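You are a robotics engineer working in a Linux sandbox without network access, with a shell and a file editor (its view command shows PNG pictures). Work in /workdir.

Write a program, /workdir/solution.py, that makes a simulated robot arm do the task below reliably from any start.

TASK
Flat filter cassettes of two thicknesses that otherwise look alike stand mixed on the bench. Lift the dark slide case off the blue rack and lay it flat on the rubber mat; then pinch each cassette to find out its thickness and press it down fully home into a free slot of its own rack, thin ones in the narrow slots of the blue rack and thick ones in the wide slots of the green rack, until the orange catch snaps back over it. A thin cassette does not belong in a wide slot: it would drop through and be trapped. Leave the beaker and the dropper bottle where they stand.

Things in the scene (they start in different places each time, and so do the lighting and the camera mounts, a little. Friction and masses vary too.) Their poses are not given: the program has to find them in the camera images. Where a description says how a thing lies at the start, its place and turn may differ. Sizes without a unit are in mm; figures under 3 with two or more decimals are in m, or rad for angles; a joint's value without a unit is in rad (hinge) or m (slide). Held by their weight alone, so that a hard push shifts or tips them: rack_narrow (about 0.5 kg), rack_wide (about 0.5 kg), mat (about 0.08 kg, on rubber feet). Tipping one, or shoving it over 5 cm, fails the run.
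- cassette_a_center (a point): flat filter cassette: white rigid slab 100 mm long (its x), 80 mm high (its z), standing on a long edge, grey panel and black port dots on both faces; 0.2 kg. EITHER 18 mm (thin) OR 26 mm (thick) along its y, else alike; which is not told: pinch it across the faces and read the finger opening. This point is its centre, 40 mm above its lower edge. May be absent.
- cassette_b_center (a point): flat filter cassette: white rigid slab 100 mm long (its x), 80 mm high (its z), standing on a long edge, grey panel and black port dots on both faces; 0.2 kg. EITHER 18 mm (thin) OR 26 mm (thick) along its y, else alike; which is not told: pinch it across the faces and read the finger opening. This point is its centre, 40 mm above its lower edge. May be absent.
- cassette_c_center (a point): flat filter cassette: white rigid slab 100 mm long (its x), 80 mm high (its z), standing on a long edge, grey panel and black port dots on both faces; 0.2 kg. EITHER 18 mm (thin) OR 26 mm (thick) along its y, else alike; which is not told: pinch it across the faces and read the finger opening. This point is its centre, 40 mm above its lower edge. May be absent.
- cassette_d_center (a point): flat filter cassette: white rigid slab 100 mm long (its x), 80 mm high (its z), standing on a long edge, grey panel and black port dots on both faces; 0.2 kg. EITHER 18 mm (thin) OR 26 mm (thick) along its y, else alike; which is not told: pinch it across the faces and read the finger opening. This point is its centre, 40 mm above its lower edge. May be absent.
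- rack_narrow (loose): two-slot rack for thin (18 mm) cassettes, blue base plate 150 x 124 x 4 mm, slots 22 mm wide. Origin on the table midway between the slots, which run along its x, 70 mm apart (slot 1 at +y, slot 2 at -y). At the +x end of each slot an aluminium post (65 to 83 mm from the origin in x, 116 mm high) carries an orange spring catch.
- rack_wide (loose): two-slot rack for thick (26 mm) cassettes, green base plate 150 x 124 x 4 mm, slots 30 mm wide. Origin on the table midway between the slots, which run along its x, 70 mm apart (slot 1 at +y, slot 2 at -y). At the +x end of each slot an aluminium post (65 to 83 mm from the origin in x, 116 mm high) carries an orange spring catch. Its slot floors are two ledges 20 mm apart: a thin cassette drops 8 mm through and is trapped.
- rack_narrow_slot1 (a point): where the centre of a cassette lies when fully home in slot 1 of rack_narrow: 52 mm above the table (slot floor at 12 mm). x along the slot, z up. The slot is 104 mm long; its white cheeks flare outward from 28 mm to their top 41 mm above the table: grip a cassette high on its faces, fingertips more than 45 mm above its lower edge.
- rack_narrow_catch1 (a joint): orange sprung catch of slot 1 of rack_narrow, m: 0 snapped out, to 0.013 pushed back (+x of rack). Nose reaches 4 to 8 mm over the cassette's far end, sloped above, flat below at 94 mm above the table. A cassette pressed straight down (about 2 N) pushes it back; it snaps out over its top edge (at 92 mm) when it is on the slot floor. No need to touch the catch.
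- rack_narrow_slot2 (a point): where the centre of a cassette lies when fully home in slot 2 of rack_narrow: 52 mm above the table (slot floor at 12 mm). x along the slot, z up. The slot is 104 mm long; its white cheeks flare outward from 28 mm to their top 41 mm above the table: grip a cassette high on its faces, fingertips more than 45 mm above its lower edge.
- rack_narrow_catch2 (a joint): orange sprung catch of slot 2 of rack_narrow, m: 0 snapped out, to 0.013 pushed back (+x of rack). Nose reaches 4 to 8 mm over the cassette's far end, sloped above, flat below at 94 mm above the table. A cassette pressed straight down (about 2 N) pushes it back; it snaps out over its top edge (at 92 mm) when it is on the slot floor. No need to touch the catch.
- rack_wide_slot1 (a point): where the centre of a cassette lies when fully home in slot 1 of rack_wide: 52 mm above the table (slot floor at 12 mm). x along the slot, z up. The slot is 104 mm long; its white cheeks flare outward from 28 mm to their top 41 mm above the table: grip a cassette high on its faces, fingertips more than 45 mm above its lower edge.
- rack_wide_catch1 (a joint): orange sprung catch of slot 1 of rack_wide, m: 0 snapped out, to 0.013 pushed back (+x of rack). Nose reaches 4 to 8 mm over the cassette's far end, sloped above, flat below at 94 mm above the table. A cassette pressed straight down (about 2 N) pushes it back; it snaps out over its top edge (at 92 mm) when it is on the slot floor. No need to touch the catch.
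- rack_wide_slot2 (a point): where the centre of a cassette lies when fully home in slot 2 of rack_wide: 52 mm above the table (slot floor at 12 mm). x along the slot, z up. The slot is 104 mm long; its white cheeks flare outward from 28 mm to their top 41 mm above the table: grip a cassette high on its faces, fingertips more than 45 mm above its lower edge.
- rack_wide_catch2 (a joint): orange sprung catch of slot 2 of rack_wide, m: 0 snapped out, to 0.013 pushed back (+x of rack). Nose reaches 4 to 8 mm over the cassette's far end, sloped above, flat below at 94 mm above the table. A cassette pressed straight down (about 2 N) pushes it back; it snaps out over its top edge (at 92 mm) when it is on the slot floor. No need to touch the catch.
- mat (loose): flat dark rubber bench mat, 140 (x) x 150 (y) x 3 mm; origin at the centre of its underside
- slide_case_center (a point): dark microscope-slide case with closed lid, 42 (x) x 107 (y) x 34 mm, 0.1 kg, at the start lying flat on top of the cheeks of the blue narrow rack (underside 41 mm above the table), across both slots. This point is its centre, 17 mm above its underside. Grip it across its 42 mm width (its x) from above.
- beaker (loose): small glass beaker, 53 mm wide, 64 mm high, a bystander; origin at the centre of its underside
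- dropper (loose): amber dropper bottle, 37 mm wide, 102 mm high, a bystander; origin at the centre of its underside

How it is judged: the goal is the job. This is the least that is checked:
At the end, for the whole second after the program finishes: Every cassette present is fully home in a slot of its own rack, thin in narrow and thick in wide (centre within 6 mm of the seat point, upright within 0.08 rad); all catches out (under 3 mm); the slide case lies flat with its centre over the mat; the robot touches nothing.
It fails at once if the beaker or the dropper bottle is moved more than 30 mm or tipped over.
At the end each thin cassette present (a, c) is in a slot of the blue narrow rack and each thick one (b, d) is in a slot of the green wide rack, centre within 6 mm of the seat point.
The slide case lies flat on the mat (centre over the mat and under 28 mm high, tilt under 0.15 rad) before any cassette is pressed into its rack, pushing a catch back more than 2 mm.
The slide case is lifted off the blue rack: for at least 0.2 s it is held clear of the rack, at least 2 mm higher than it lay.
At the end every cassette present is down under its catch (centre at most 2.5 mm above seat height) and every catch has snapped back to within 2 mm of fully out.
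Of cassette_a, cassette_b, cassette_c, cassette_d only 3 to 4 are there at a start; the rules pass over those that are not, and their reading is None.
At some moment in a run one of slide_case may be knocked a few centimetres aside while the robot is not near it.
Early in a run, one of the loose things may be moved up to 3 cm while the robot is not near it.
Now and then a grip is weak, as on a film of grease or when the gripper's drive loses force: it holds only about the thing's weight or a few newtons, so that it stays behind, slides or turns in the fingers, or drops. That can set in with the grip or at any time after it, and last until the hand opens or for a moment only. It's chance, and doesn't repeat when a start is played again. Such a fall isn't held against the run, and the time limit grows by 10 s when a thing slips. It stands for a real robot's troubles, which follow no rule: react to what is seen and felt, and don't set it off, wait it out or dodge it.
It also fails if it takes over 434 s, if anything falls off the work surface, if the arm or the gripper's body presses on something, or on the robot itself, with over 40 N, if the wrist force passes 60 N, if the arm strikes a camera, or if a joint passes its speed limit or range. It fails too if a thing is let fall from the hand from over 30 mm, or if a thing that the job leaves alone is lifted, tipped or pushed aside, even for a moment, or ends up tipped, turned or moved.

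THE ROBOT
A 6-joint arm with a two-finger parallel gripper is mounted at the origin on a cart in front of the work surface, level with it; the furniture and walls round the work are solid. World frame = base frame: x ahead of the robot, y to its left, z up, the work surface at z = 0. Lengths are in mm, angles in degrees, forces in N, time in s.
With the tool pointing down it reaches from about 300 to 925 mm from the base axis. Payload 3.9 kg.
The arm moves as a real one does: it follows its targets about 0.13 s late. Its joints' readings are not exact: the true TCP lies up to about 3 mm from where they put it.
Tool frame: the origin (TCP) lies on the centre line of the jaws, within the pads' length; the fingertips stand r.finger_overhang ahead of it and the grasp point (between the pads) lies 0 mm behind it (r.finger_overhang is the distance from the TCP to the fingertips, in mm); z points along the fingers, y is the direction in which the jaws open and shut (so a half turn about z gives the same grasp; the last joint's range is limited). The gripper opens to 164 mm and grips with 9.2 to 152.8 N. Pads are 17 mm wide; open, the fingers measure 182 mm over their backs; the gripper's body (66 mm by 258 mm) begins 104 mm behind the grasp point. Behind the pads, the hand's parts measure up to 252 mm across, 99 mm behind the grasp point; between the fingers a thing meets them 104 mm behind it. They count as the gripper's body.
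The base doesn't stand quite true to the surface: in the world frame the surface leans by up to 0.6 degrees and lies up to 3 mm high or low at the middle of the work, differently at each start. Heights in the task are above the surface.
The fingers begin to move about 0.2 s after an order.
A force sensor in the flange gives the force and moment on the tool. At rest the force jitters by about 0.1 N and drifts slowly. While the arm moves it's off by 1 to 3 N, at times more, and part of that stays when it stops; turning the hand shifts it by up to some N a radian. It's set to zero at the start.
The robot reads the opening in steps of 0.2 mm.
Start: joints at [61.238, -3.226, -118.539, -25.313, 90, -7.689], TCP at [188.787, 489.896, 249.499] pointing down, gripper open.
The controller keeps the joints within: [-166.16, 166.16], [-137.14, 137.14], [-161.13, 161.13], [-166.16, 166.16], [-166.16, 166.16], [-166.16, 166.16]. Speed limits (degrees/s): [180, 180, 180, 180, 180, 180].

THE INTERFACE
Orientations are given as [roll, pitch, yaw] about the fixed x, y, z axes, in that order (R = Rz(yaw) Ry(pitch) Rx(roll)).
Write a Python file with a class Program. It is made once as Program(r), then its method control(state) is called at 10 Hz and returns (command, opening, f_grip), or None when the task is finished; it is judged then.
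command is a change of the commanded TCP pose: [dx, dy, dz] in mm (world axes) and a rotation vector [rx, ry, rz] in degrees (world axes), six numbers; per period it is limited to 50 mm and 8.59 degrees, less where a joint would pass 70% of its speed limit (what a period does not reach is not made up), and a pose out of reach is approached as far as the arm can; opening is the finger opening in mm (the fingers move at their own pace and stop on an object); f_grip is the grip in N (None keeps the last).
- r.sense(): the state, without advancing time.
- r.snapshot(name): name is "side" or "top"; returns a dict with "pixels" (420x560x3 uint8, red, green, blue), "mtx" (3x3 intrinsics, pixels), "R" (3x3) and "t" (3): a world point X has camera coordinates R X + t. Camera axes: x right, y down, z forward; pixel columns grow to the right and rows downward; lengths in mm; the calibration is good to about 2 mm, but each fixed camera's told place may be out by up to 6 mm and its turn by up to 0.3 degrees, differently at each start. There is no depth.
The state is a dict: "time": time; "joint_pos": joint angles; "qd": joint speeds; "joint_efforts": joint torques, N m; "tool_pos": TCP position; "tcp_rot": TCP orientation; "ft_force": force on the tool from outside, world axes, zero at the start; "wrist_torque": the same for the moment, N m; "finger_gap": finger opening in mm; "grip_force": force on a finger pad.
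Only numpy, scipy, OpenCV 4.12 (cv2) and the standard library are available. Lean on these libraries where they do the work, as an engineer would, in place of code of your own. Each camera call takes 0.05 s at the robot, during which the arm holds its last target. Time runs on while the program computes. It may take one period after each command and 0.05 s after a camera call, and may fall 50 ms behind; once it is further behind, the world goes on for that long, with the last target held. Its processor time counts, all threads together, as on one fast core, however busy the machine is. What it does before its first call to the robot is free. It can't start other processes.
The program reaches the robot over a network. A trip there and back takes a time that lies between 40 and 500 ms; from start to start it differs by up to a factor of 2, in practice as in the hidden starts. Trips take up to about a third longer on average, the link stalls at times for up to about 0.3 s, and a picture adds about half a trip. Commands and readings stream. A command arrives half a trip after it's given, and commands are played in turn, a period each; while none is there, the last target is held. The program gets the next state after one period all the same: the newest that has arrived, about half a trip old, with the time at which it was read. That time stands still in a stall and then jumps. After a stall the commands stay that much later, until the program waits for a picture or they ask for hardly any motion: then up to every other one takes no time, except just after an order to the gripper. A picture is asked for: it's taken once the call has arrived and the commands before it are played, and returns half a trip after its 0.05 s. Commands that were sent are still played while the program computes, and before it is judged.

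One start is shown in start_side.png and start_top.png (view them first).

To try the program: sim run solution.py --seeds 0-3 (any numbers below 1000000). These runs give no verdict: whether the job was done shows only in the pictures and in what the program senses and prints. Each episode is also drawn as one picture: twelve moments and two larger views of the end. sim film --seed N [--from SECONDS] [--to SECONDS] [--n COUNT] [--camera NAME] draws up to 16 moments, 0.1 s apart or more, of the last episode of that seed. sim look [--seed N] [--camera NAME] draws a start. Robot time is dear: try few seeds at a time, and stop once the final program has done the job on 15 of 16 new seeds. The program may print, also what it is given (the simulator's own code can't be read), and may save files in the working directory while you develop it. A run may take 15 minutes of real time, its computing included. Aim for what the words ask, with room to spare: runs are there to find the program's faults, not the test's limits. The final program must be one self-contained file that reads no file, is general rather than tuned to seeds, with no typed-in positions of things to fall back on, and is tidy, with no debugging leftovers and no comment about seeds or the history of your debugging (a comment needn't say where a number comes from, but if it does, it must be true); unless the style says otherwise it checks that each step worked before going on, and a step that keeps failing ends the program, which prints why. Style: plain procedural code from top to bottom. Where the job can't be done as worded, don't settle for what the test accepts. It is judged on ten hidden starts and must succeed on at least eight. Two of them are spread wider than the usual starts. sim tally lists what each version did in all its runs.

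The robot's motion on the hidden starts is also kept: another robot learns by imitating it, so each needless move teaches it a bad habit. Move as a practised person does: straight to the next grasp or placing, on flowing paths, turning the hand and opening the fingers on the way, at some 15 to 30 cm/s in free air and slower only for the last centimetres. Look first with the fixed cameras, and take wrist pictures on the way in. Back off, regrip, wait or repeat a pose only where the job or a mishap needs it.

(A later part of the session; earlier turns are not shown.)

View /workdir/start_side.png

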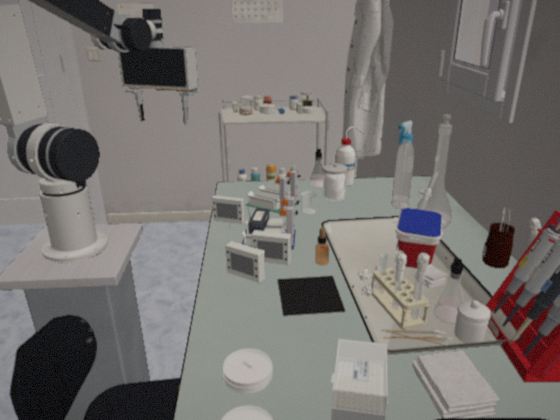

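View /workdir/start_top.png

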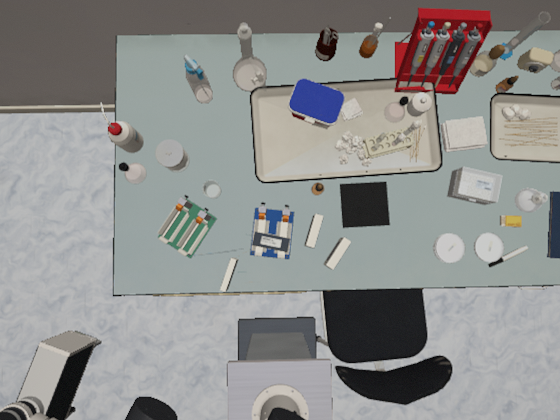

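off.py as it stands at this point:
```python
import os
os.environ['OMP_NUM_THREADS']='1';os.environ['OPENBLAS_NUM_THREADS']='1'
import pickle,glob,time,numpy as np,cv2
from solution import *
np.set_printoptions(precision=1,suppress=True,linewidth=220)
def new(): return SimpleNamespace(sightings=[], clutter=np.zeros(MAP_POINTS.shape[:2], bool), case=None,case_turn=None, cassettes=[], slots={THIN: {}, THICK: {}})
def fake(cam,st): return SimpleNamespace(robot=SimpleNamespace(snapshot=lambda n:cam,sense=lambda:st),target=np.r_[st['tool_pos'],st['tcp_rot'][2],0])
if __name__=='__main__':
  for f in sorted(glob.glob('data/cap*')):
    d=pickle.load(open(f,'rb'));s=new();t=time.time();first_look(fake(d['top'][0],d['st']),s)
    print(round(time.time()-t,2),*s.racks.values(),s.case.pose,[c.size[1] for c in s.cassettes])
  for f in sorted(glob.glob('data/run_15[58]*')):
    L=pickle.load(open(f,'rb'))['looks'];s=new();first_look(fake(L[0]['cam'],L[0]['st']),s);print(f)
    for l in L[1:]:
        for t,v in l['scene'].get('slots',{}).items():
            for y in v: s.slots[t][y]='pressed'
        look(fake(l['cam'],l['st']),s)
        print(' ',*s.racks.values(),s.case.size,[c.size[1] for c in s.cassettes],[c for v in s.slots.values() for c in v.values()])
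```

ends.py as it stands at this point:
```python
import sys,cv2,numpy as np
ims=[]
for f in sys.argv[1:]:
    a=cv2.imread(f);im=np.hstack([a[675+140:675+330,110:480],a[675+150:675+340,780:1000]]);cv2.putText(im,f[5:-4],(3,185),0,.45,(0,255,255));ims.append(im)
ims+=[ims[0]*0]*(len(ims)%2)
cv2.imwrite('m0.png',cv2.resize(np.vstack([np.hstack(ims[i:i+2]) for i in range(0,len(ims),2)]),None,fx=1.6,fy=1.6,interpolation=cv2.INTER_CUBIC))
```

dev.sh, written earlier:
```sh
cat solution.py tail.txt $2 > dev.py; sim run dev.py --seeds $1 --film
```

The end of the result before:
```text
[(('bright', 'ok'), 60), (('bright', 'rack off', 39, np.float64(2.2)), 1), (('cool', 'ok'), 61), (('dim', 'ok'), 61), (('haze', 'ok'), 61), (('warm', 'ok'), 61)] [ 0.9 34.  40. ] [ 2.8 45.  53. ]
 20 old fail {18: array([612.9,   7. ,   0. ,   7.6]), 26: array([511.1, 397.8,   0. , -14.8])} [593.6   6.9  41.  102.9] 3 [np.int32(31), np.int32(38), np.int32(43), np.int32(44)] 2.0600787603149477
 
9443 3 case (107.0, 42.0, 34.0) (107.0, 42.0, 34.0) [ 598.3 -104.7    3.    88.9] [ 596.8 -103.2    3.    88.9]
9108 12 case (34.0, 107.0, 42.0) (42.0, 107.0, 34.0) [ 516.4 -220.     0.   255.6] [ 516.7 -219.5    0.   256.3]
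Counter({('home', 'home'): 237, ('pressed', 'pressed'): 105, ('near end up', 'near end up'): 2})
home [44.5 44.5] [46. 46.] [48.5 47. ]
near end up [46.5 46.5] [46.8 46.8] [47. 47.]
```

```bash
cd /workdir && python3 - <<'E'
from off import *
ims=[]
for n,f in enumerate(sorted(glob.glob('data/cap*'))):
    d=pickle.load(open(f,'rb'));cam=d['top'][0];s=new();first_look(fake(cam,d['st']),s)
    if len(s.cassettes)==3:
        im=cam['pixels'][...,::-1].copy()
        for c in s.cassettes: cv2.circle(im,project(cam,c.pose[:3]+[0,0,80]).astype(int),3,(0,0,255),-1)
        ims.append(im[160:310,100:470])
ims+=[ims[0]*0]*(-len(ims)%5)
cv2.imwrite('m1.png',np.vstack([np.hstack(ims[i:i+5]) for i in range(0,len(ims),5)]))
E
```

View /workdir/m1.png

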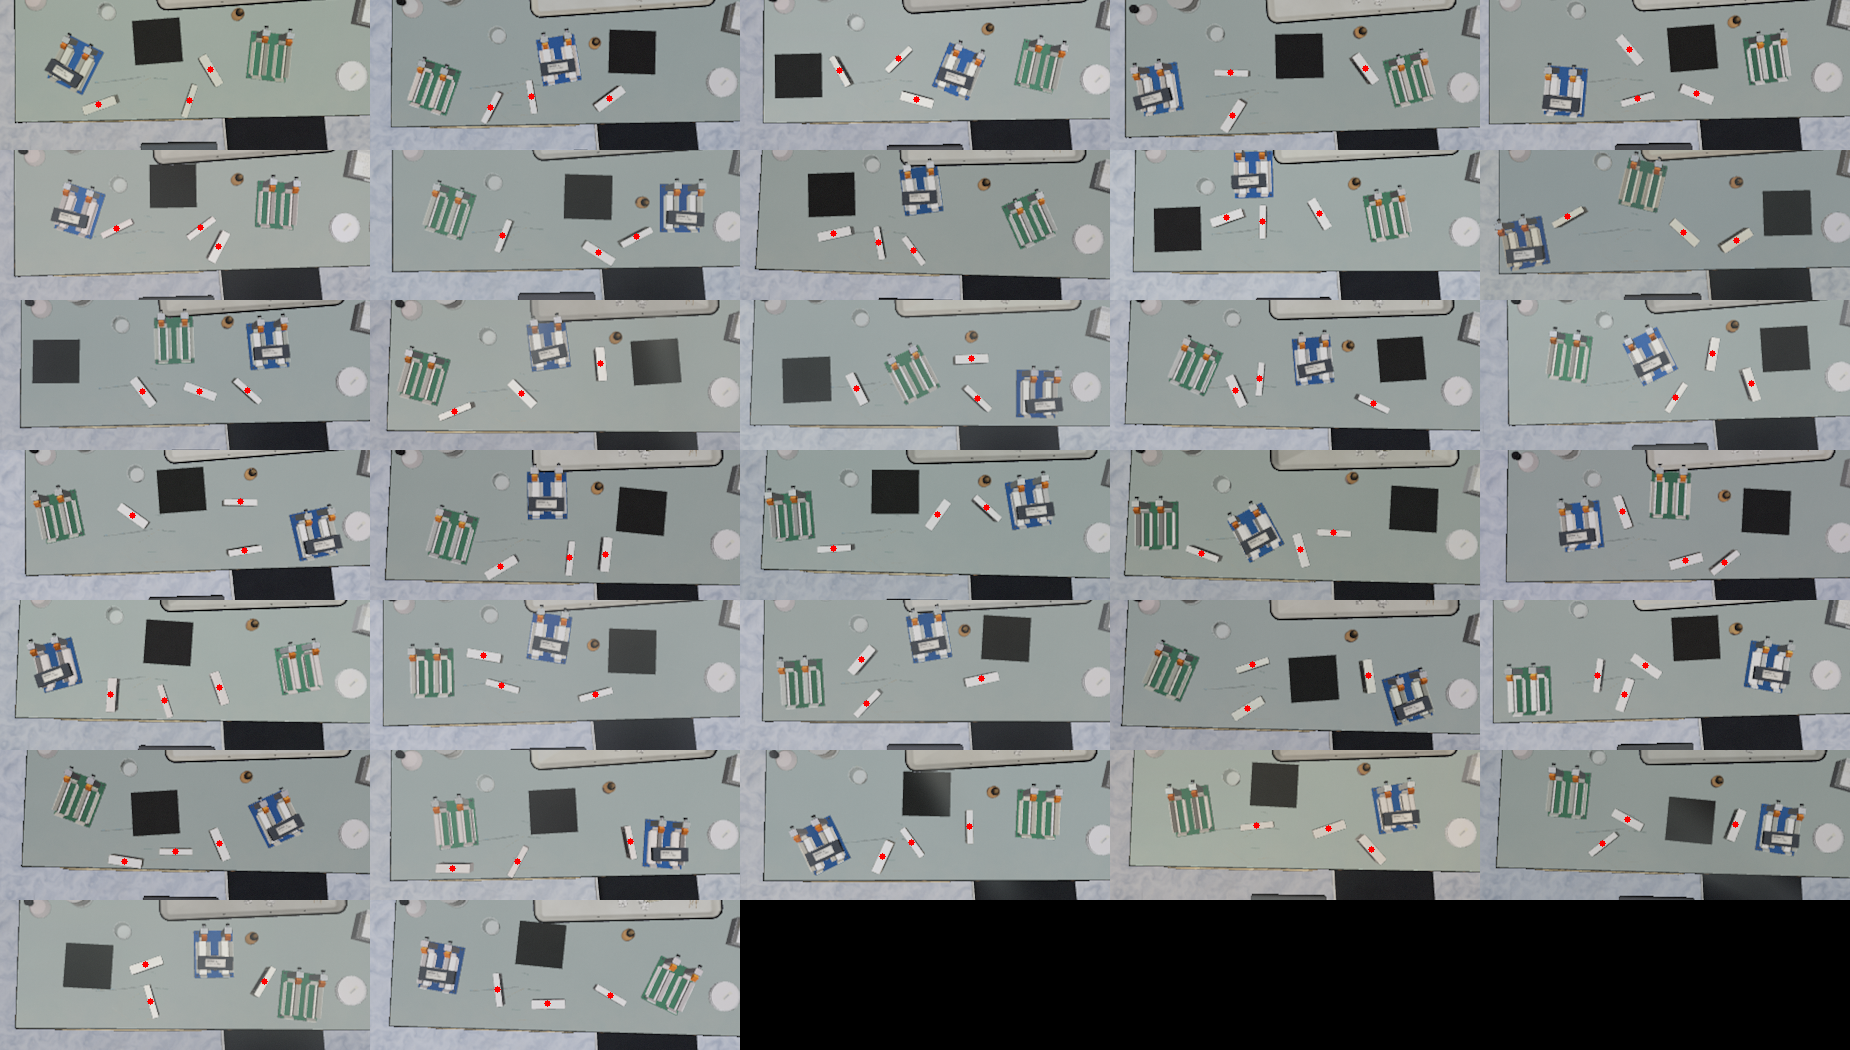

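```bash
cd /workdir && sim run solution.py --seeds 41,44-48 --film && python3 ends.py $(ls pics/film_*_{41,44,45,46,47,48}.png); sim tally | tail -1
```

View /workdir/m0.png

```text
seed 41: ran (48.07 s, 0.83 s of it while the program computed)
  peaks (forces smoothed over 0.04 s; joint_speed as a share of its limit): {'wrist_N': 30.9, 'joint_speed': 0.44}
  printed:
    the cassette has left the fingers
    done: the slide case is on the mat and 3 cassettes are home
seed 44: ran (60.03 s, 1.06 s of it while the program computed)
  peaks (forces smoothed over 0.04 s; joint_speed as a share of its limit): {'wrist_N': 34.21, 'joint_speed': 0.46}
  printed:
    the cassette did not stop firmly at the slot floor: looking at it
    done: the slide case is on the mat and 4 cassettes are home
seed 45: ran (48.89 s, 0.76 s of it while the program computed)
  peaks (forces smoothed over 0.04 s; joint_speed as a share of its limit): {'wrist_N': 35.52, 'joint_speed': 0.45}
  printed:
    done: the slide case is on the mat and 3 cassettes are home
seed 46: ran (48.81 s, 1.02 s of it while the program computed)
  peaks (forces smoothed over 0.04 s; joint_speed as a share of its limit): {'wrist_N': 30.95, 'joint_speed': 0.47}
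  printed:
    done: the slide case is on the mat and 3 cassettes are home
seed 47: ran (54.24 s, 0.85 s of it while the program computed)
  peaks (forces smoothed over 0.04 s; joint_speed as a share of its limit): {'wrist_N': 32.53, 'joint_speed': 0.41}
  printed:
    done: the slide case is on the mat and 4 cassettes are home
seed 48: ran (49.62 s, 1.06 s of it while the program computed)
  peaks (forces smoothed over 0.04 s; joint_speed as a share of its limit): {'wrist_N': 32.12, 'joint_speed': 0.45}
  printed:
    the cassette did not stop firmly at the slot floor: looking at it
    done: the slide case is on the mat and 4 cassettes are home
seed 41 drawn, picture: /workdir/pics/film_124_41.png
seed 44 drawn, picture: /workdir/pics/film_124_44.png
seed 45 drawn, picture: /workdir/pics/film_124_45.png
seed 46 drawn, picture: /workdir/pics/film_124_46.png
seed 47 drawn, picture: /workdir/pics/film_124_47.png
seed 48 drawn, picture: /workdir/pics/film_124_48.png
6 run
version 22, solution.py as it stands: 6 runs, on seeds 41,44-48; peak wrist force 36 N, highest fall 0 mm, largest shift of a thing to be left alone 0 mm
```

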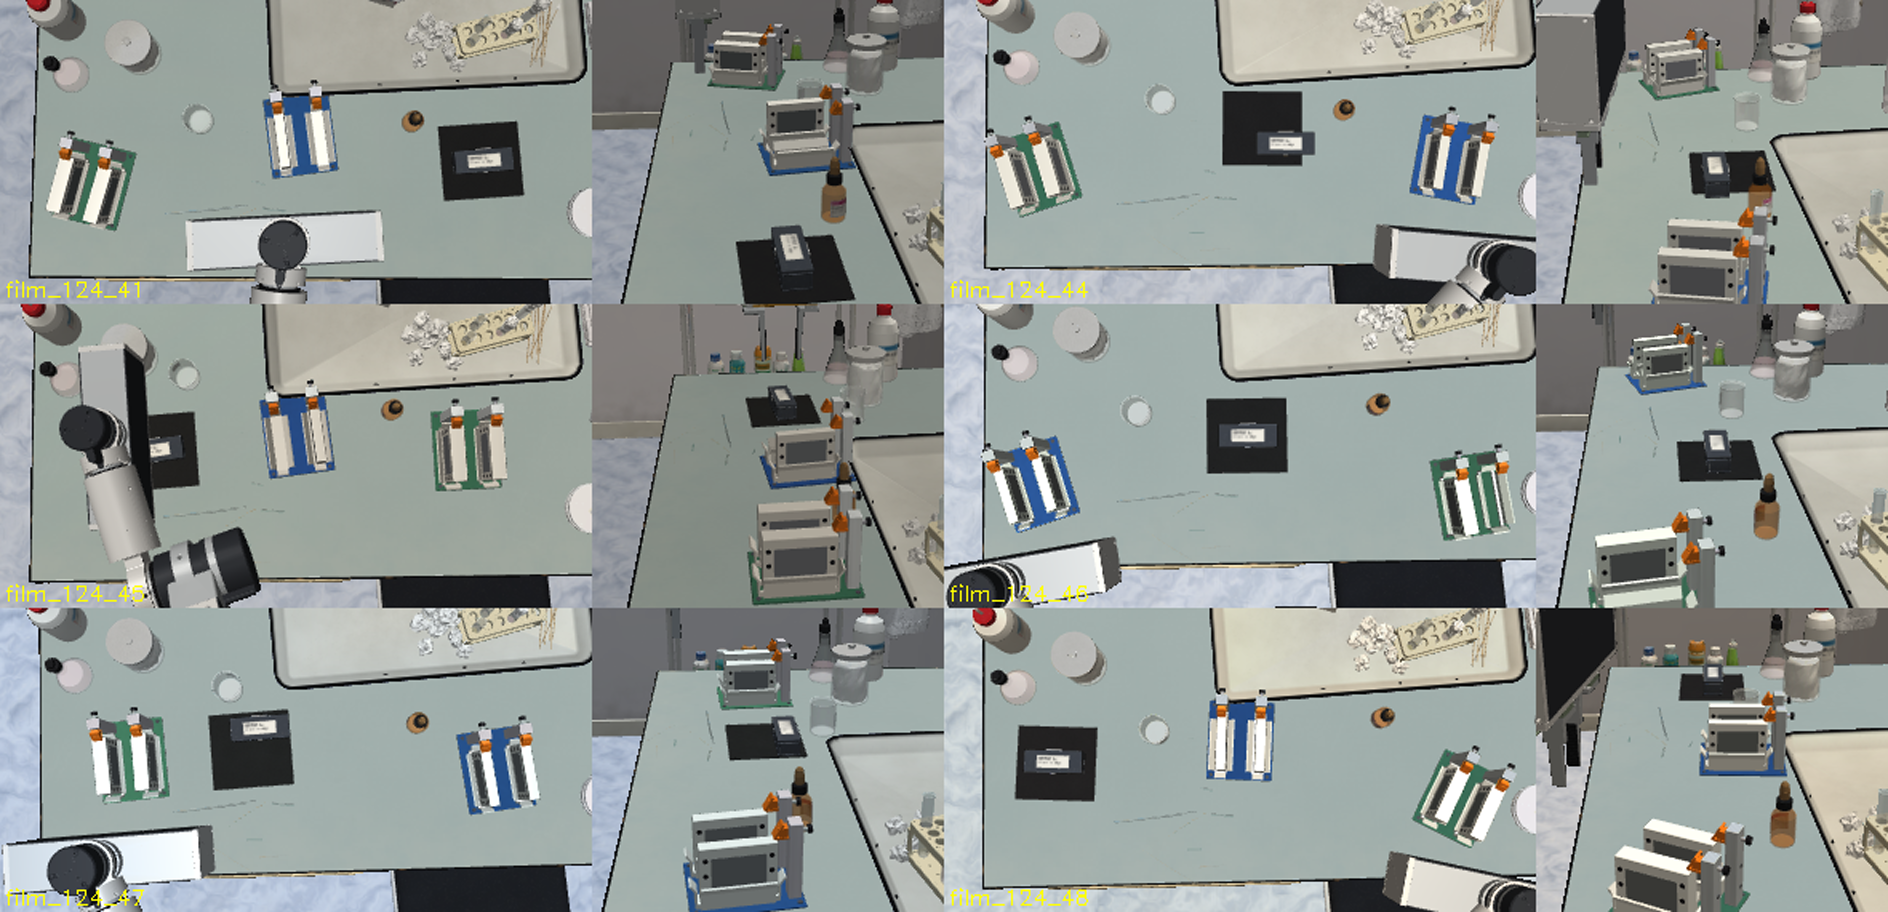

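```bash
cd /workdir && python3 - <<'E'
import cv2,numpy as np
rows=[]
for f,boxes in (('pics/film_124_44.png',[(840,160),(845,275)]),('pics/film_124_48.png',[(868,195),(835,275)])):
    a=cv2.imread(f)[675:]
    rows.append(np.hstack([cv2.resize(a[y:y+90,x:x+100],None,fx=7,fy=7,interpolation=cv2.INTER_CUBIC) for x,y in boxes]))
cv2.imwrite('m1.png',np.vstack(rows))
E
```

View /workdir/m1.png

```bash
cd /workdir && sim run solution.py --seeds 49-54 --film && python3 ends.py $(ls pics/film_*_{49,50,51,52,53,54}.png); sim tally | tail -1
```

View /workdir/m0.png

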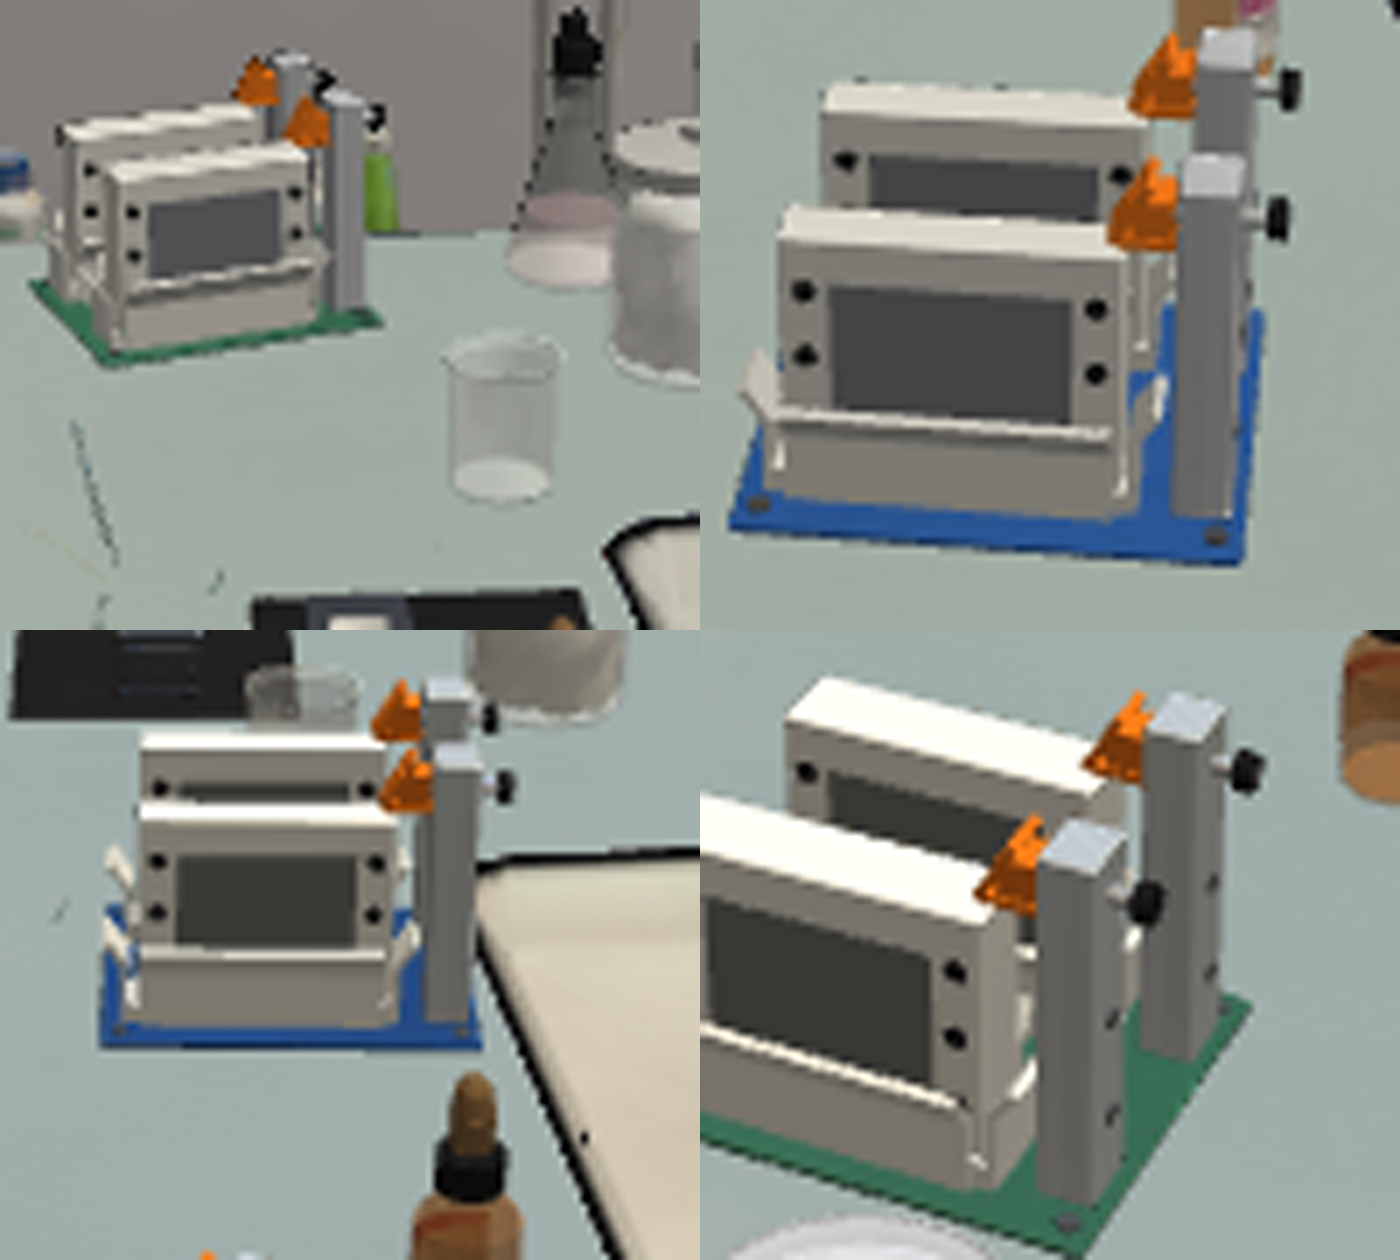

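```text
seed 49: ran (41.21 s, 0.73 s of it while the program computed)
  peaks (forces smoothed over 0.04 s; joint_speed as a share of its limit): {'wrist_N': 33.69, 'joint_speed': 0.43}
  printed:
    done: the slide case is on the mat and 3 cassettes are home
seed 50: ran (49.93 s, 0.92 s of it while the program computed)
  peaks (forces smoothed over 0.04 s; joint_speed as a share of its limit): {'wrist_N': 27.43, 'joint_speed': 0.44}
  printed:
    done: the slide case is on the mat and 4 cassettes are home
seed 51: ran (59.96 s, 1.22 s of it while the program computed)
  peaks (forces smoothed over 0.04 s; joint_speed as a share of its limit): {'wrist_N': 30.15, 'joint_speed': 0.42}
  printed:
    the cassette did not stop firmly at the slot floor: looking at it
    done: the slide case is on the mat and 4 cassettes are home
seed 52: ran (54.13 s, 0.95 s of it while the program computed)
  peaks (forces smoothed over 0.04 s; joint_speed as a share of its limit): {'wrist_N': 28.47, 'joint_speed': 0.46}
  printed:
    the cassette did not stop firmly at the slot floor: looking at it
    done: the slide case is on the mat and 4 cassettes are home
seed 53: ran (48.07 s, 0.88 s of it while the program computed)
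  peaks (forces smoothed over 0.04 s; joint_speed as a share of its limit): {'wrist_N': 33.87, 'joint_speed': 0.44}
  printed:
    done: the slide case is on the mat and 3 cassettes are home
seed 54: ran (54.55 s, 1.0 s of it while the program computed)
  peaks (forces smoothed over 0.04 s; joint_speed as a share of its limit): {'wrist_N': 29.09, 'joint_speed': 0.47}
  printed:
    done: the slide case is on the mat and 4 cassettes are home
seed 49 drawn, picture: /workdir/pics/film_130_49.png
seed 50 drawn, picture: /workdir/pics/film_130_50.png
seed 51 drawn, picture: /workdir/pics/film_130_51.png
seed 52 drawn, picture: /workdir/pics/film_130_52.png
seed 53 drawn, picture: /workdir/pics/film_130_53.png
seed 54 drawn, picture: /workdir/pics/film_130_54.png
6 run
version 22, solution.py as it stands: 12 runs, on seeds 41,44-54; peak wrist force 36 N, highest fall 0 mm, largest shift of a thing to be left alone 0 mm
```

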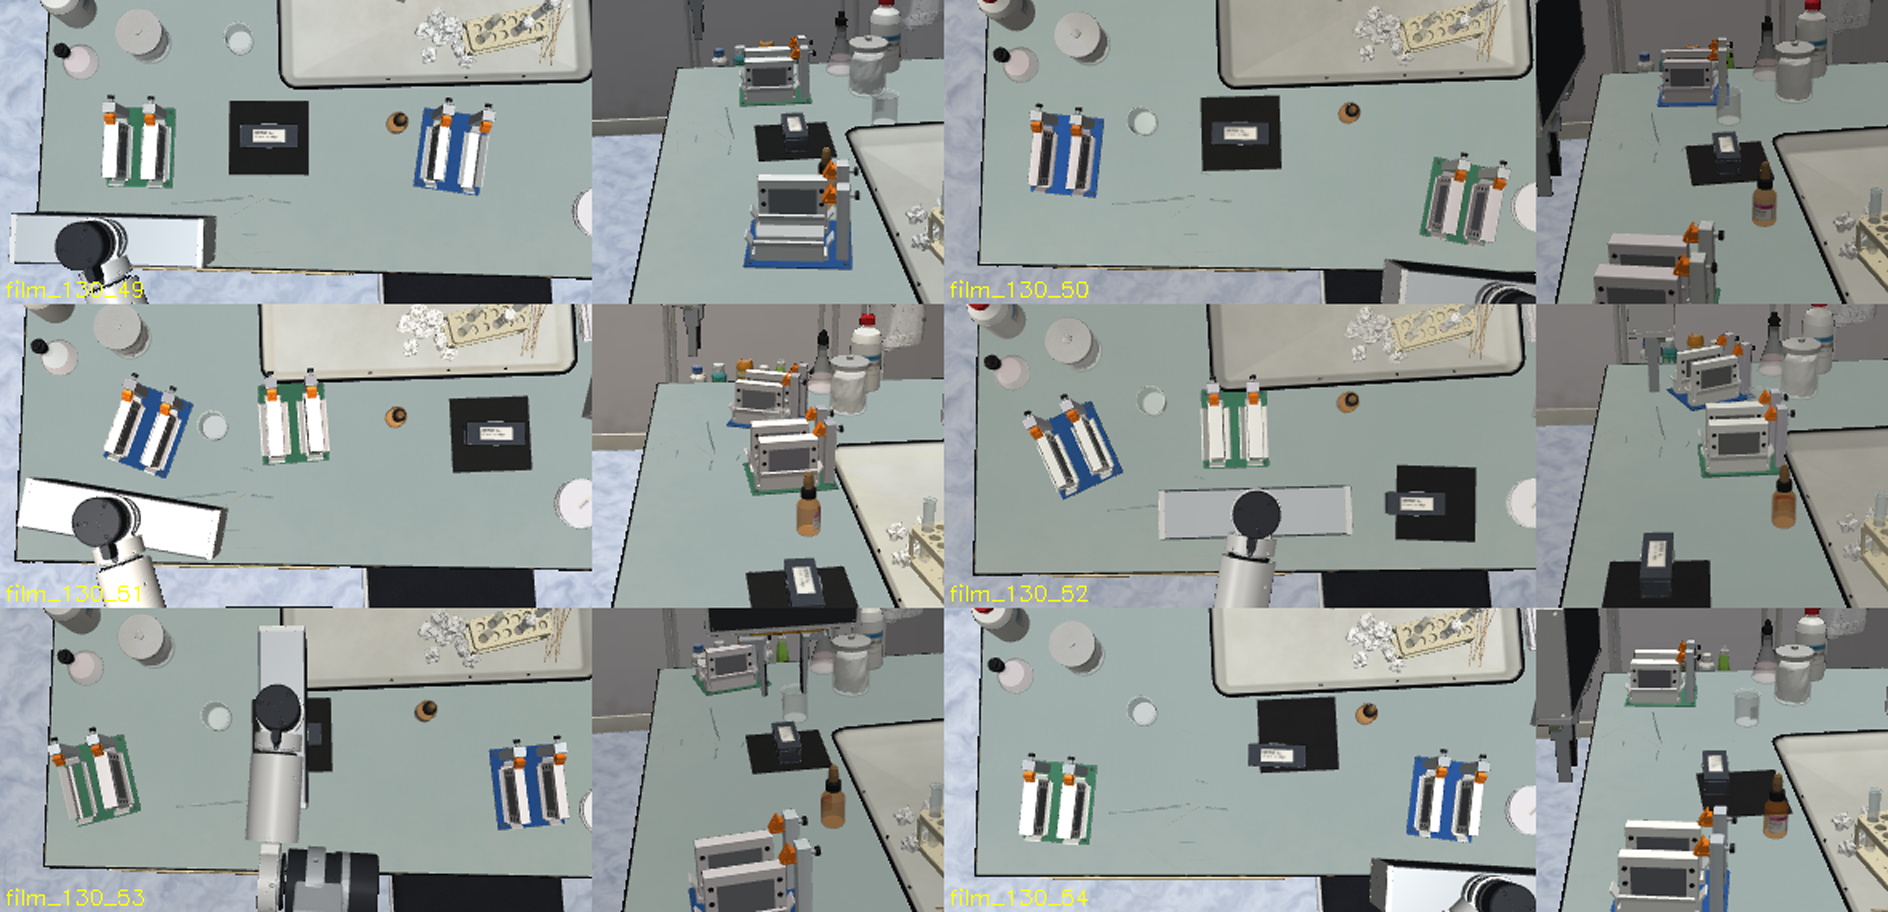

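```bash
cd /workdir && cat > x7.txt <<'E'
_lower=lower
def lower(*a):
    h=yield from _lower(*a)
    print('stop height',h)
    return h
E
sh dev.sh 48,52 x7.txt
```

```text
seed 48: ran (48.65 s, 0.96 s of it while the program computed)
  peaks (forces smoothed over 0.04 s; joint_speed as a share of its limit): {'wrist_N': 31.29, 'joint_speed': 0.45}
  printed:
    [9.1] stop height 2.9968706900649096
    [18.4] stop height 1.5448040213707088
    [26.6] stop height 0.8803014314423052
    [33.9] stop height 1.978563117452552
    [43.7] stop height 4.337826623223819
    [46.1] done: the slide case is on the mat and 4 cassettes are home
    final level [np.True_, np.True_, np.True_, np.True_]
    [46.1] data/run_20725933180.pkl
seed 52: ran (54.85 s, 0.89 s of it while the program computed)
  peaks (forces smoothed over 0.04 s; joint_speed as a share of its limit): {'wrist_N': 29.24, 'joint_speed': 0.46}
  printed:
    [10.7] stop height -0.3351126011052905
    [20.9] stop height 1.9660935998425515
    [29.6] stop height 0.5435435201952714
    [39.0] stop height 1.3532231799666476
    [48.9] stop height 0.8330518605405359
    [51.7] done: the slide case is on the mat and 4 cassettes are home
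    final level [np.True_, np.True_, np.True_, np.True_]
    [51.7] data/run_20737124188.pkl
seed 48 drawn, picture: /workdir/pics/film_132_48.png
seed 52 drawn, picture: /workdir/pics/film_132_52.png
2 run
```

```bash
cd /workdir && sim run solution.py --seeds 55-59 --film && python3 ends.py $(ls pics/film_*_{55,56,57,58,59}.png); sim tally | tail -4
```

View /workdir/m0.png

```text
seed 55: ran (49.22 s, 0.9 s of it while the program computed)
  peaks (forces smoothed over 0.04 s; joint_speed as a share of its limit): {'wrist_N': 28.97, 'joint_speed': 0.43}
  printed:
    the slide case is not in the fingers
    done: the slide case is on the mat and 3 cassettes are home
seed 56: ran (49.13 s, 0.88 s of it while the program computed)
  peaks (forces smoothed over 0.04 s; joint_speed as a share of its limit): {'wrist_N': 33.84, 'joint_speed': 0.48}
  printed:
    done: the slide case is on the mat and 4 cassettes are home
seed 57: ran (49.98 s, 1.07 s of it while the program computed)
  peaks (forces smoothed over 0.04 s; joint_speed as a share of its limit): {'wrist_N': 31.91, 'joint_speed': 0.42}
  printed:
    the cassette has left the fingers
    done: the slide case is on the mat and 3 cassettes are home
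seed 58: ran (46.89 s, 0.92 s of it while the program computed)
  peaks (forces smoothed over 0.04 s; joint_speed as a share of its limit): {'wrist_N': 29.72, 'joint_speed': 0.33}
  printed:
    done: the slide case is on the mat and 4 cassettes are home
seed 59: ran (64.19 s, 0.89 s of it while the program computed)
  peaks (forces smoothed over 0.04 s; joint_speed as a share of its limit): {'wrist_N': 32.03, 'joint_speed': 0.49}
  printed:
    done: the slide case is on the mat and 4 cassettes are home
seed 55 drawn, picture: /workdir/pics/film_137_55.png
seed 56 drawn, picture: /workdir/pics/film_137_56.png
seed 57 drawn, picture: /workdir/pics/film_137_57.png
seed 58 drawn, picture: /workdir/pics/film_137_58.png
seed 59 drawn, picture: /workdir/pics/film_137_59.png
5 run
version 20, dev.py: 1 runs, on seeds 26; peak wrist force 35 N, highest fall 0 mm, largest shift of a thing to be left alone 0 mm
version 21, solution.py: 12 runs, on seeds 32-43; peak wrist force 33 N, highest fall 0 mm, largest shift of a thing to be left alone 0 mm
version 22, solution.py as it stands: 17 runs, on seeds 41,44-59; peak wrist force 36 N, highest fall 0 mm, largest shift of a thing to be left alone 0 mm
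version 23, dev.py: 2 runs, on seeds 48,52; peak wrist force 31 N, highest fall 0 mm, largest shift of a thing to be left alone 0 mm
```

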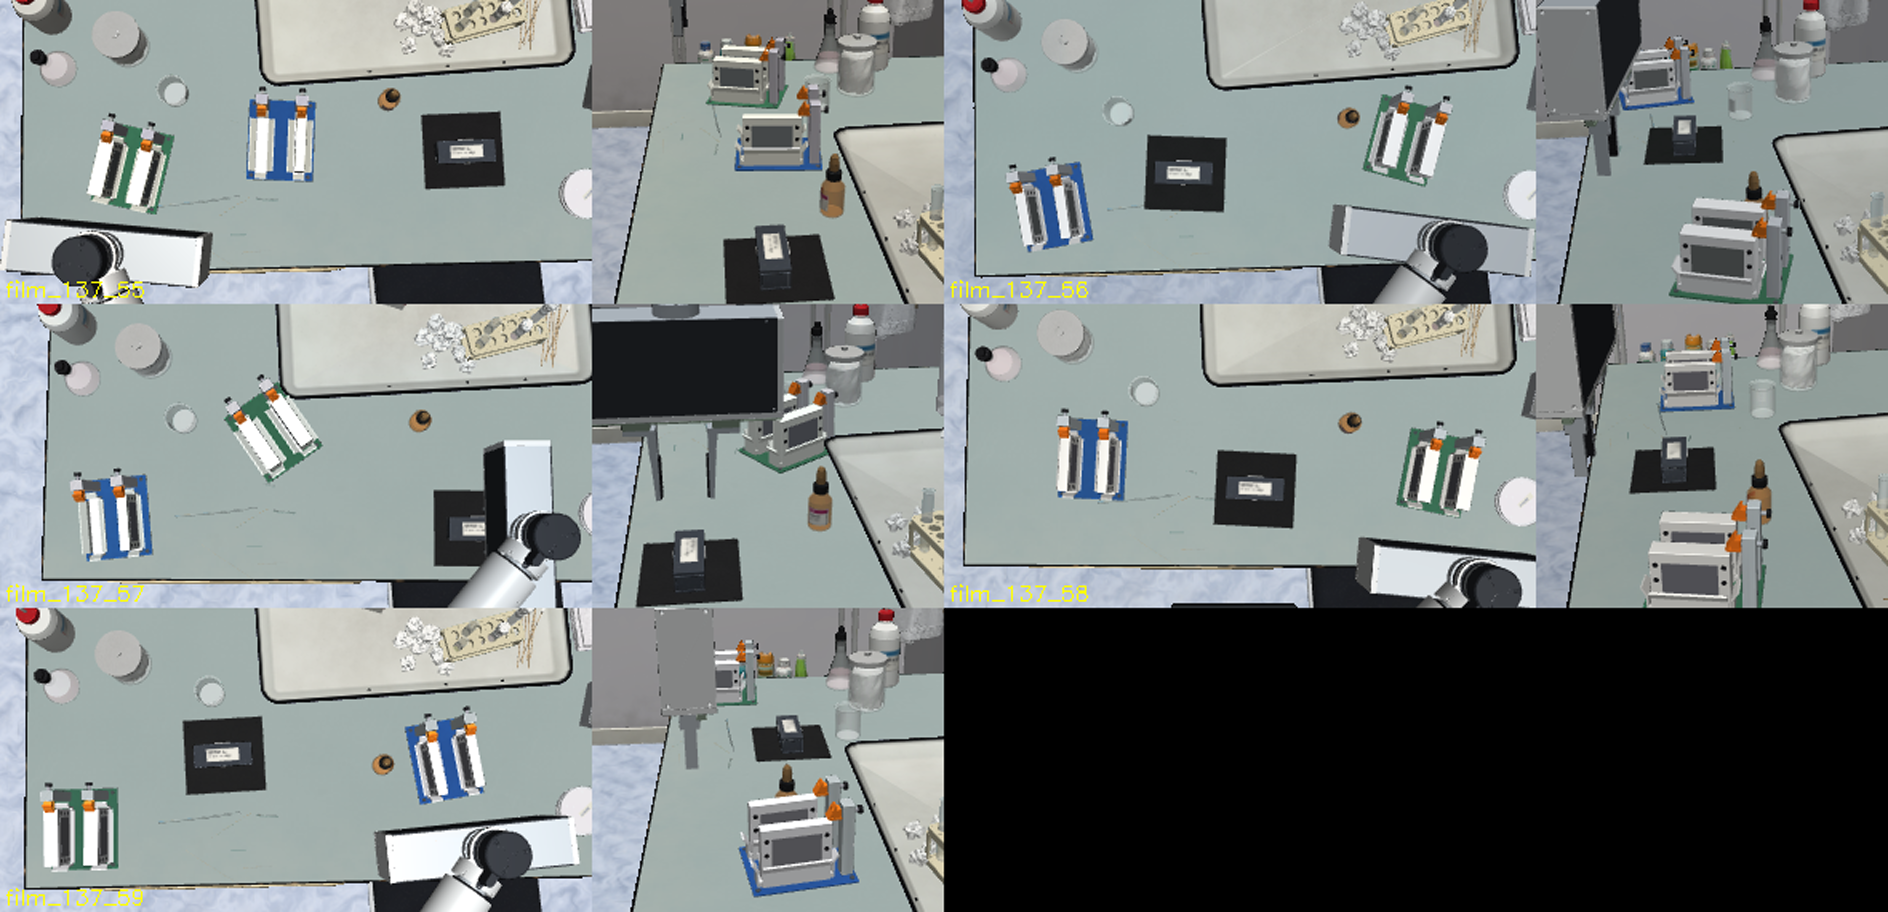

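```bash
cd /workdir && grep -nE "DBG|seed|open\(|pickle|TODO" solution.py; grep -nE "^(import|from)" solution.py; awk 'length>120' solution.py; wc -l solution.py; diff v4.py solution.py
```

```text
12:from types import SimpleNamespace
14:import cv2
15:import numpy as np
16:from scipy.optimize import linprog
17:from scipy.spatial.transform import Rotation
1089 solution.py
34a35
> DARK = 0.78                                 # of the bench's brightness: the mat and the case, even in glare
268,269c269,270
<     """A rough pose from two orange catches with the rack's colour between their slots."""
<     _, _, stats, centres = cv2.connectedComponentsWithStats(cv2.inRange(hsv, (4, 110, 90), (20, 255, 255)))
---
>     """A rough pose from two orange catches with the rack's colour between their slots; glare pales both."""
>     _, _, stats, centres = cv2.connectedComponentsWithStats(cv2.inRange(hsv, (3, 62, 70), (20, 255, 255)))
272c273
<     coloured = (np.abs(hsv[..., 0].astype(int) - RACK_HUE[thickness]) < 14) & (hsv[..., 1] > 60)
---
>     coloured = (np.abs(hsv[..., 0].astype(int) - RACK_HUE[thickness]) < 16) & (hsv[..., 1] > 45)
288,289c289,290
<         centre, angle, length, width, fullness = rectangle(cam, contour, MAT_TOP)
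<         if in_reach(centre) and 135 < length < 162 and 125 < width < 153 and fullness > 0.75:
---
>         centre, angle, length, width, fullness = rectangle(cam, cv2.convexHull(contour), MAT_TOP)
>         if in_reach(centre) and 135 < length < 162 and 125 < width < 153 and fullness > 0.8:
396c397,398
<     nose = TOP_LINE_X[(red > 1.65 * blue) & (TOP_LINE_X > 35)].min(initial=TOP_LINE_X[-1])
---
>     orange = (red - blue - np.median(red - blue)) * (TOP_LINE_X > 35)
>     nose = TOP_LINE_X[orange > max(0.38 * orange.max(), 20)].min(initial=TOP_LINE_X[-1])
450c452
<     scene.mat = find_mat(cam, hsv[..., 2] < 0.72 * scene.bench_colour[0])
---
>     scene.mat = find_mat(cam, hsv[..., 2] < DARK * scene.bench_colour[0])
453c455
<     scene.mat_blue = np.median(cam["pixels"][..., 2][silhouette(cam, MAT, scene.mat)])
---
>     scene.mat_blueness = np.median(blueness(cam)[silhouette(cam, MAT, scene.mat)])
461a464,467
> def blueness(cam):
>     return cv2.blur(cam["pixels"][..., 2].astype(np.float32) - cam["pixels"][..., 0], (3, 3))
> 
> 
483c489
<     red, _, blue = cv2.split(cam["pixels"].astype(np.float32))
---
>     red, _, blue = cv2.split(cam["pixels"] / scene.bench_colour)
485,487c491
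<     dark = (hsv[..., 2] < 0.72 * scene.bench_colour[0]) & ~hidden
<     mat = find_mat(cam, dark)
<     scene.mat = scene.mat if mat is None else mat
---
>     dark = (hsv[..., 2] < DARK * scene.bench_colour[0]) & ~hidden
489a494,495
>     mat = find_mat(cam, dark & ~grown(silhouette(cam, case.model, case.pose), 1) if case else dark)
>     scene.mat = scene.mat if mat is None else mat
495c501
<         slate = dark & free & (blue > scene.mat_blue + 9) & (blue > red)
---
>         slate = dark & free & (blueness(cam) > scene.mat_blueness + 5)
497c503
<     white, pale = ((red > share * scene.bench_colour[0]) & (blue < 1.05 * red) & free for share in (1.17, 1.08))
---
>     white, pale = ((red > brightness) & (blue < 1.02 * red) & free for brightness in (1.17, 1.08))
550a557,563
> def crowding(heights, pose, width):
>     """How deep fingers that are open for a width would stand in the ground taken up by other things."""
>     depth = cv2.distanceTransform(np.uint8(heights > MAT_TOP), cv2.DIST_L2, 3) * CELL
>     tips = [(x, side * (width / 2 + y), 0) for x in (-8, 8) for side in (-1, 1) for y in (4, 14, 24)]
>     return map_values(depth, place(pose, tips)).max()
> 
> 
551a565
>     """Whether the case lies flat with its centre well inside the mat."""
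553c567
<     return scene.case.upright and pose[2] == MAT_TOP and np.abs(local(scene.mat, pose[:3])[:2]).max() < 60
---
>     return scene.case.upright and pose[2] == MAT_TOP and np.abs(local(scene.mat, pose[:3])[:2]).max() < 53
781c795,798
<     """Lay the slide case on the middle of the mat; returns whether that worked."""
---
>     """Lay the slide case on the middle of the mat; returns whether that worked.
> 
>     If it has been knocked close to something, it is taken by its ends.
>     """
785,786c802,803
<         heights, grip = height_map(scene, without=scene.case), origin + [0, 0, CASE_HOLD, 0]
<         if not hand_fits(heights, grip, 0, width) and hand_fits(heights, grip + [0, 0, 0, 90], 0, length):
---
>         heights = height_map(scene, without=scene.case)
>         if crowding(heights, origin + [0, 0, 0, 90], length) < crowding(heights, origin, width):
```

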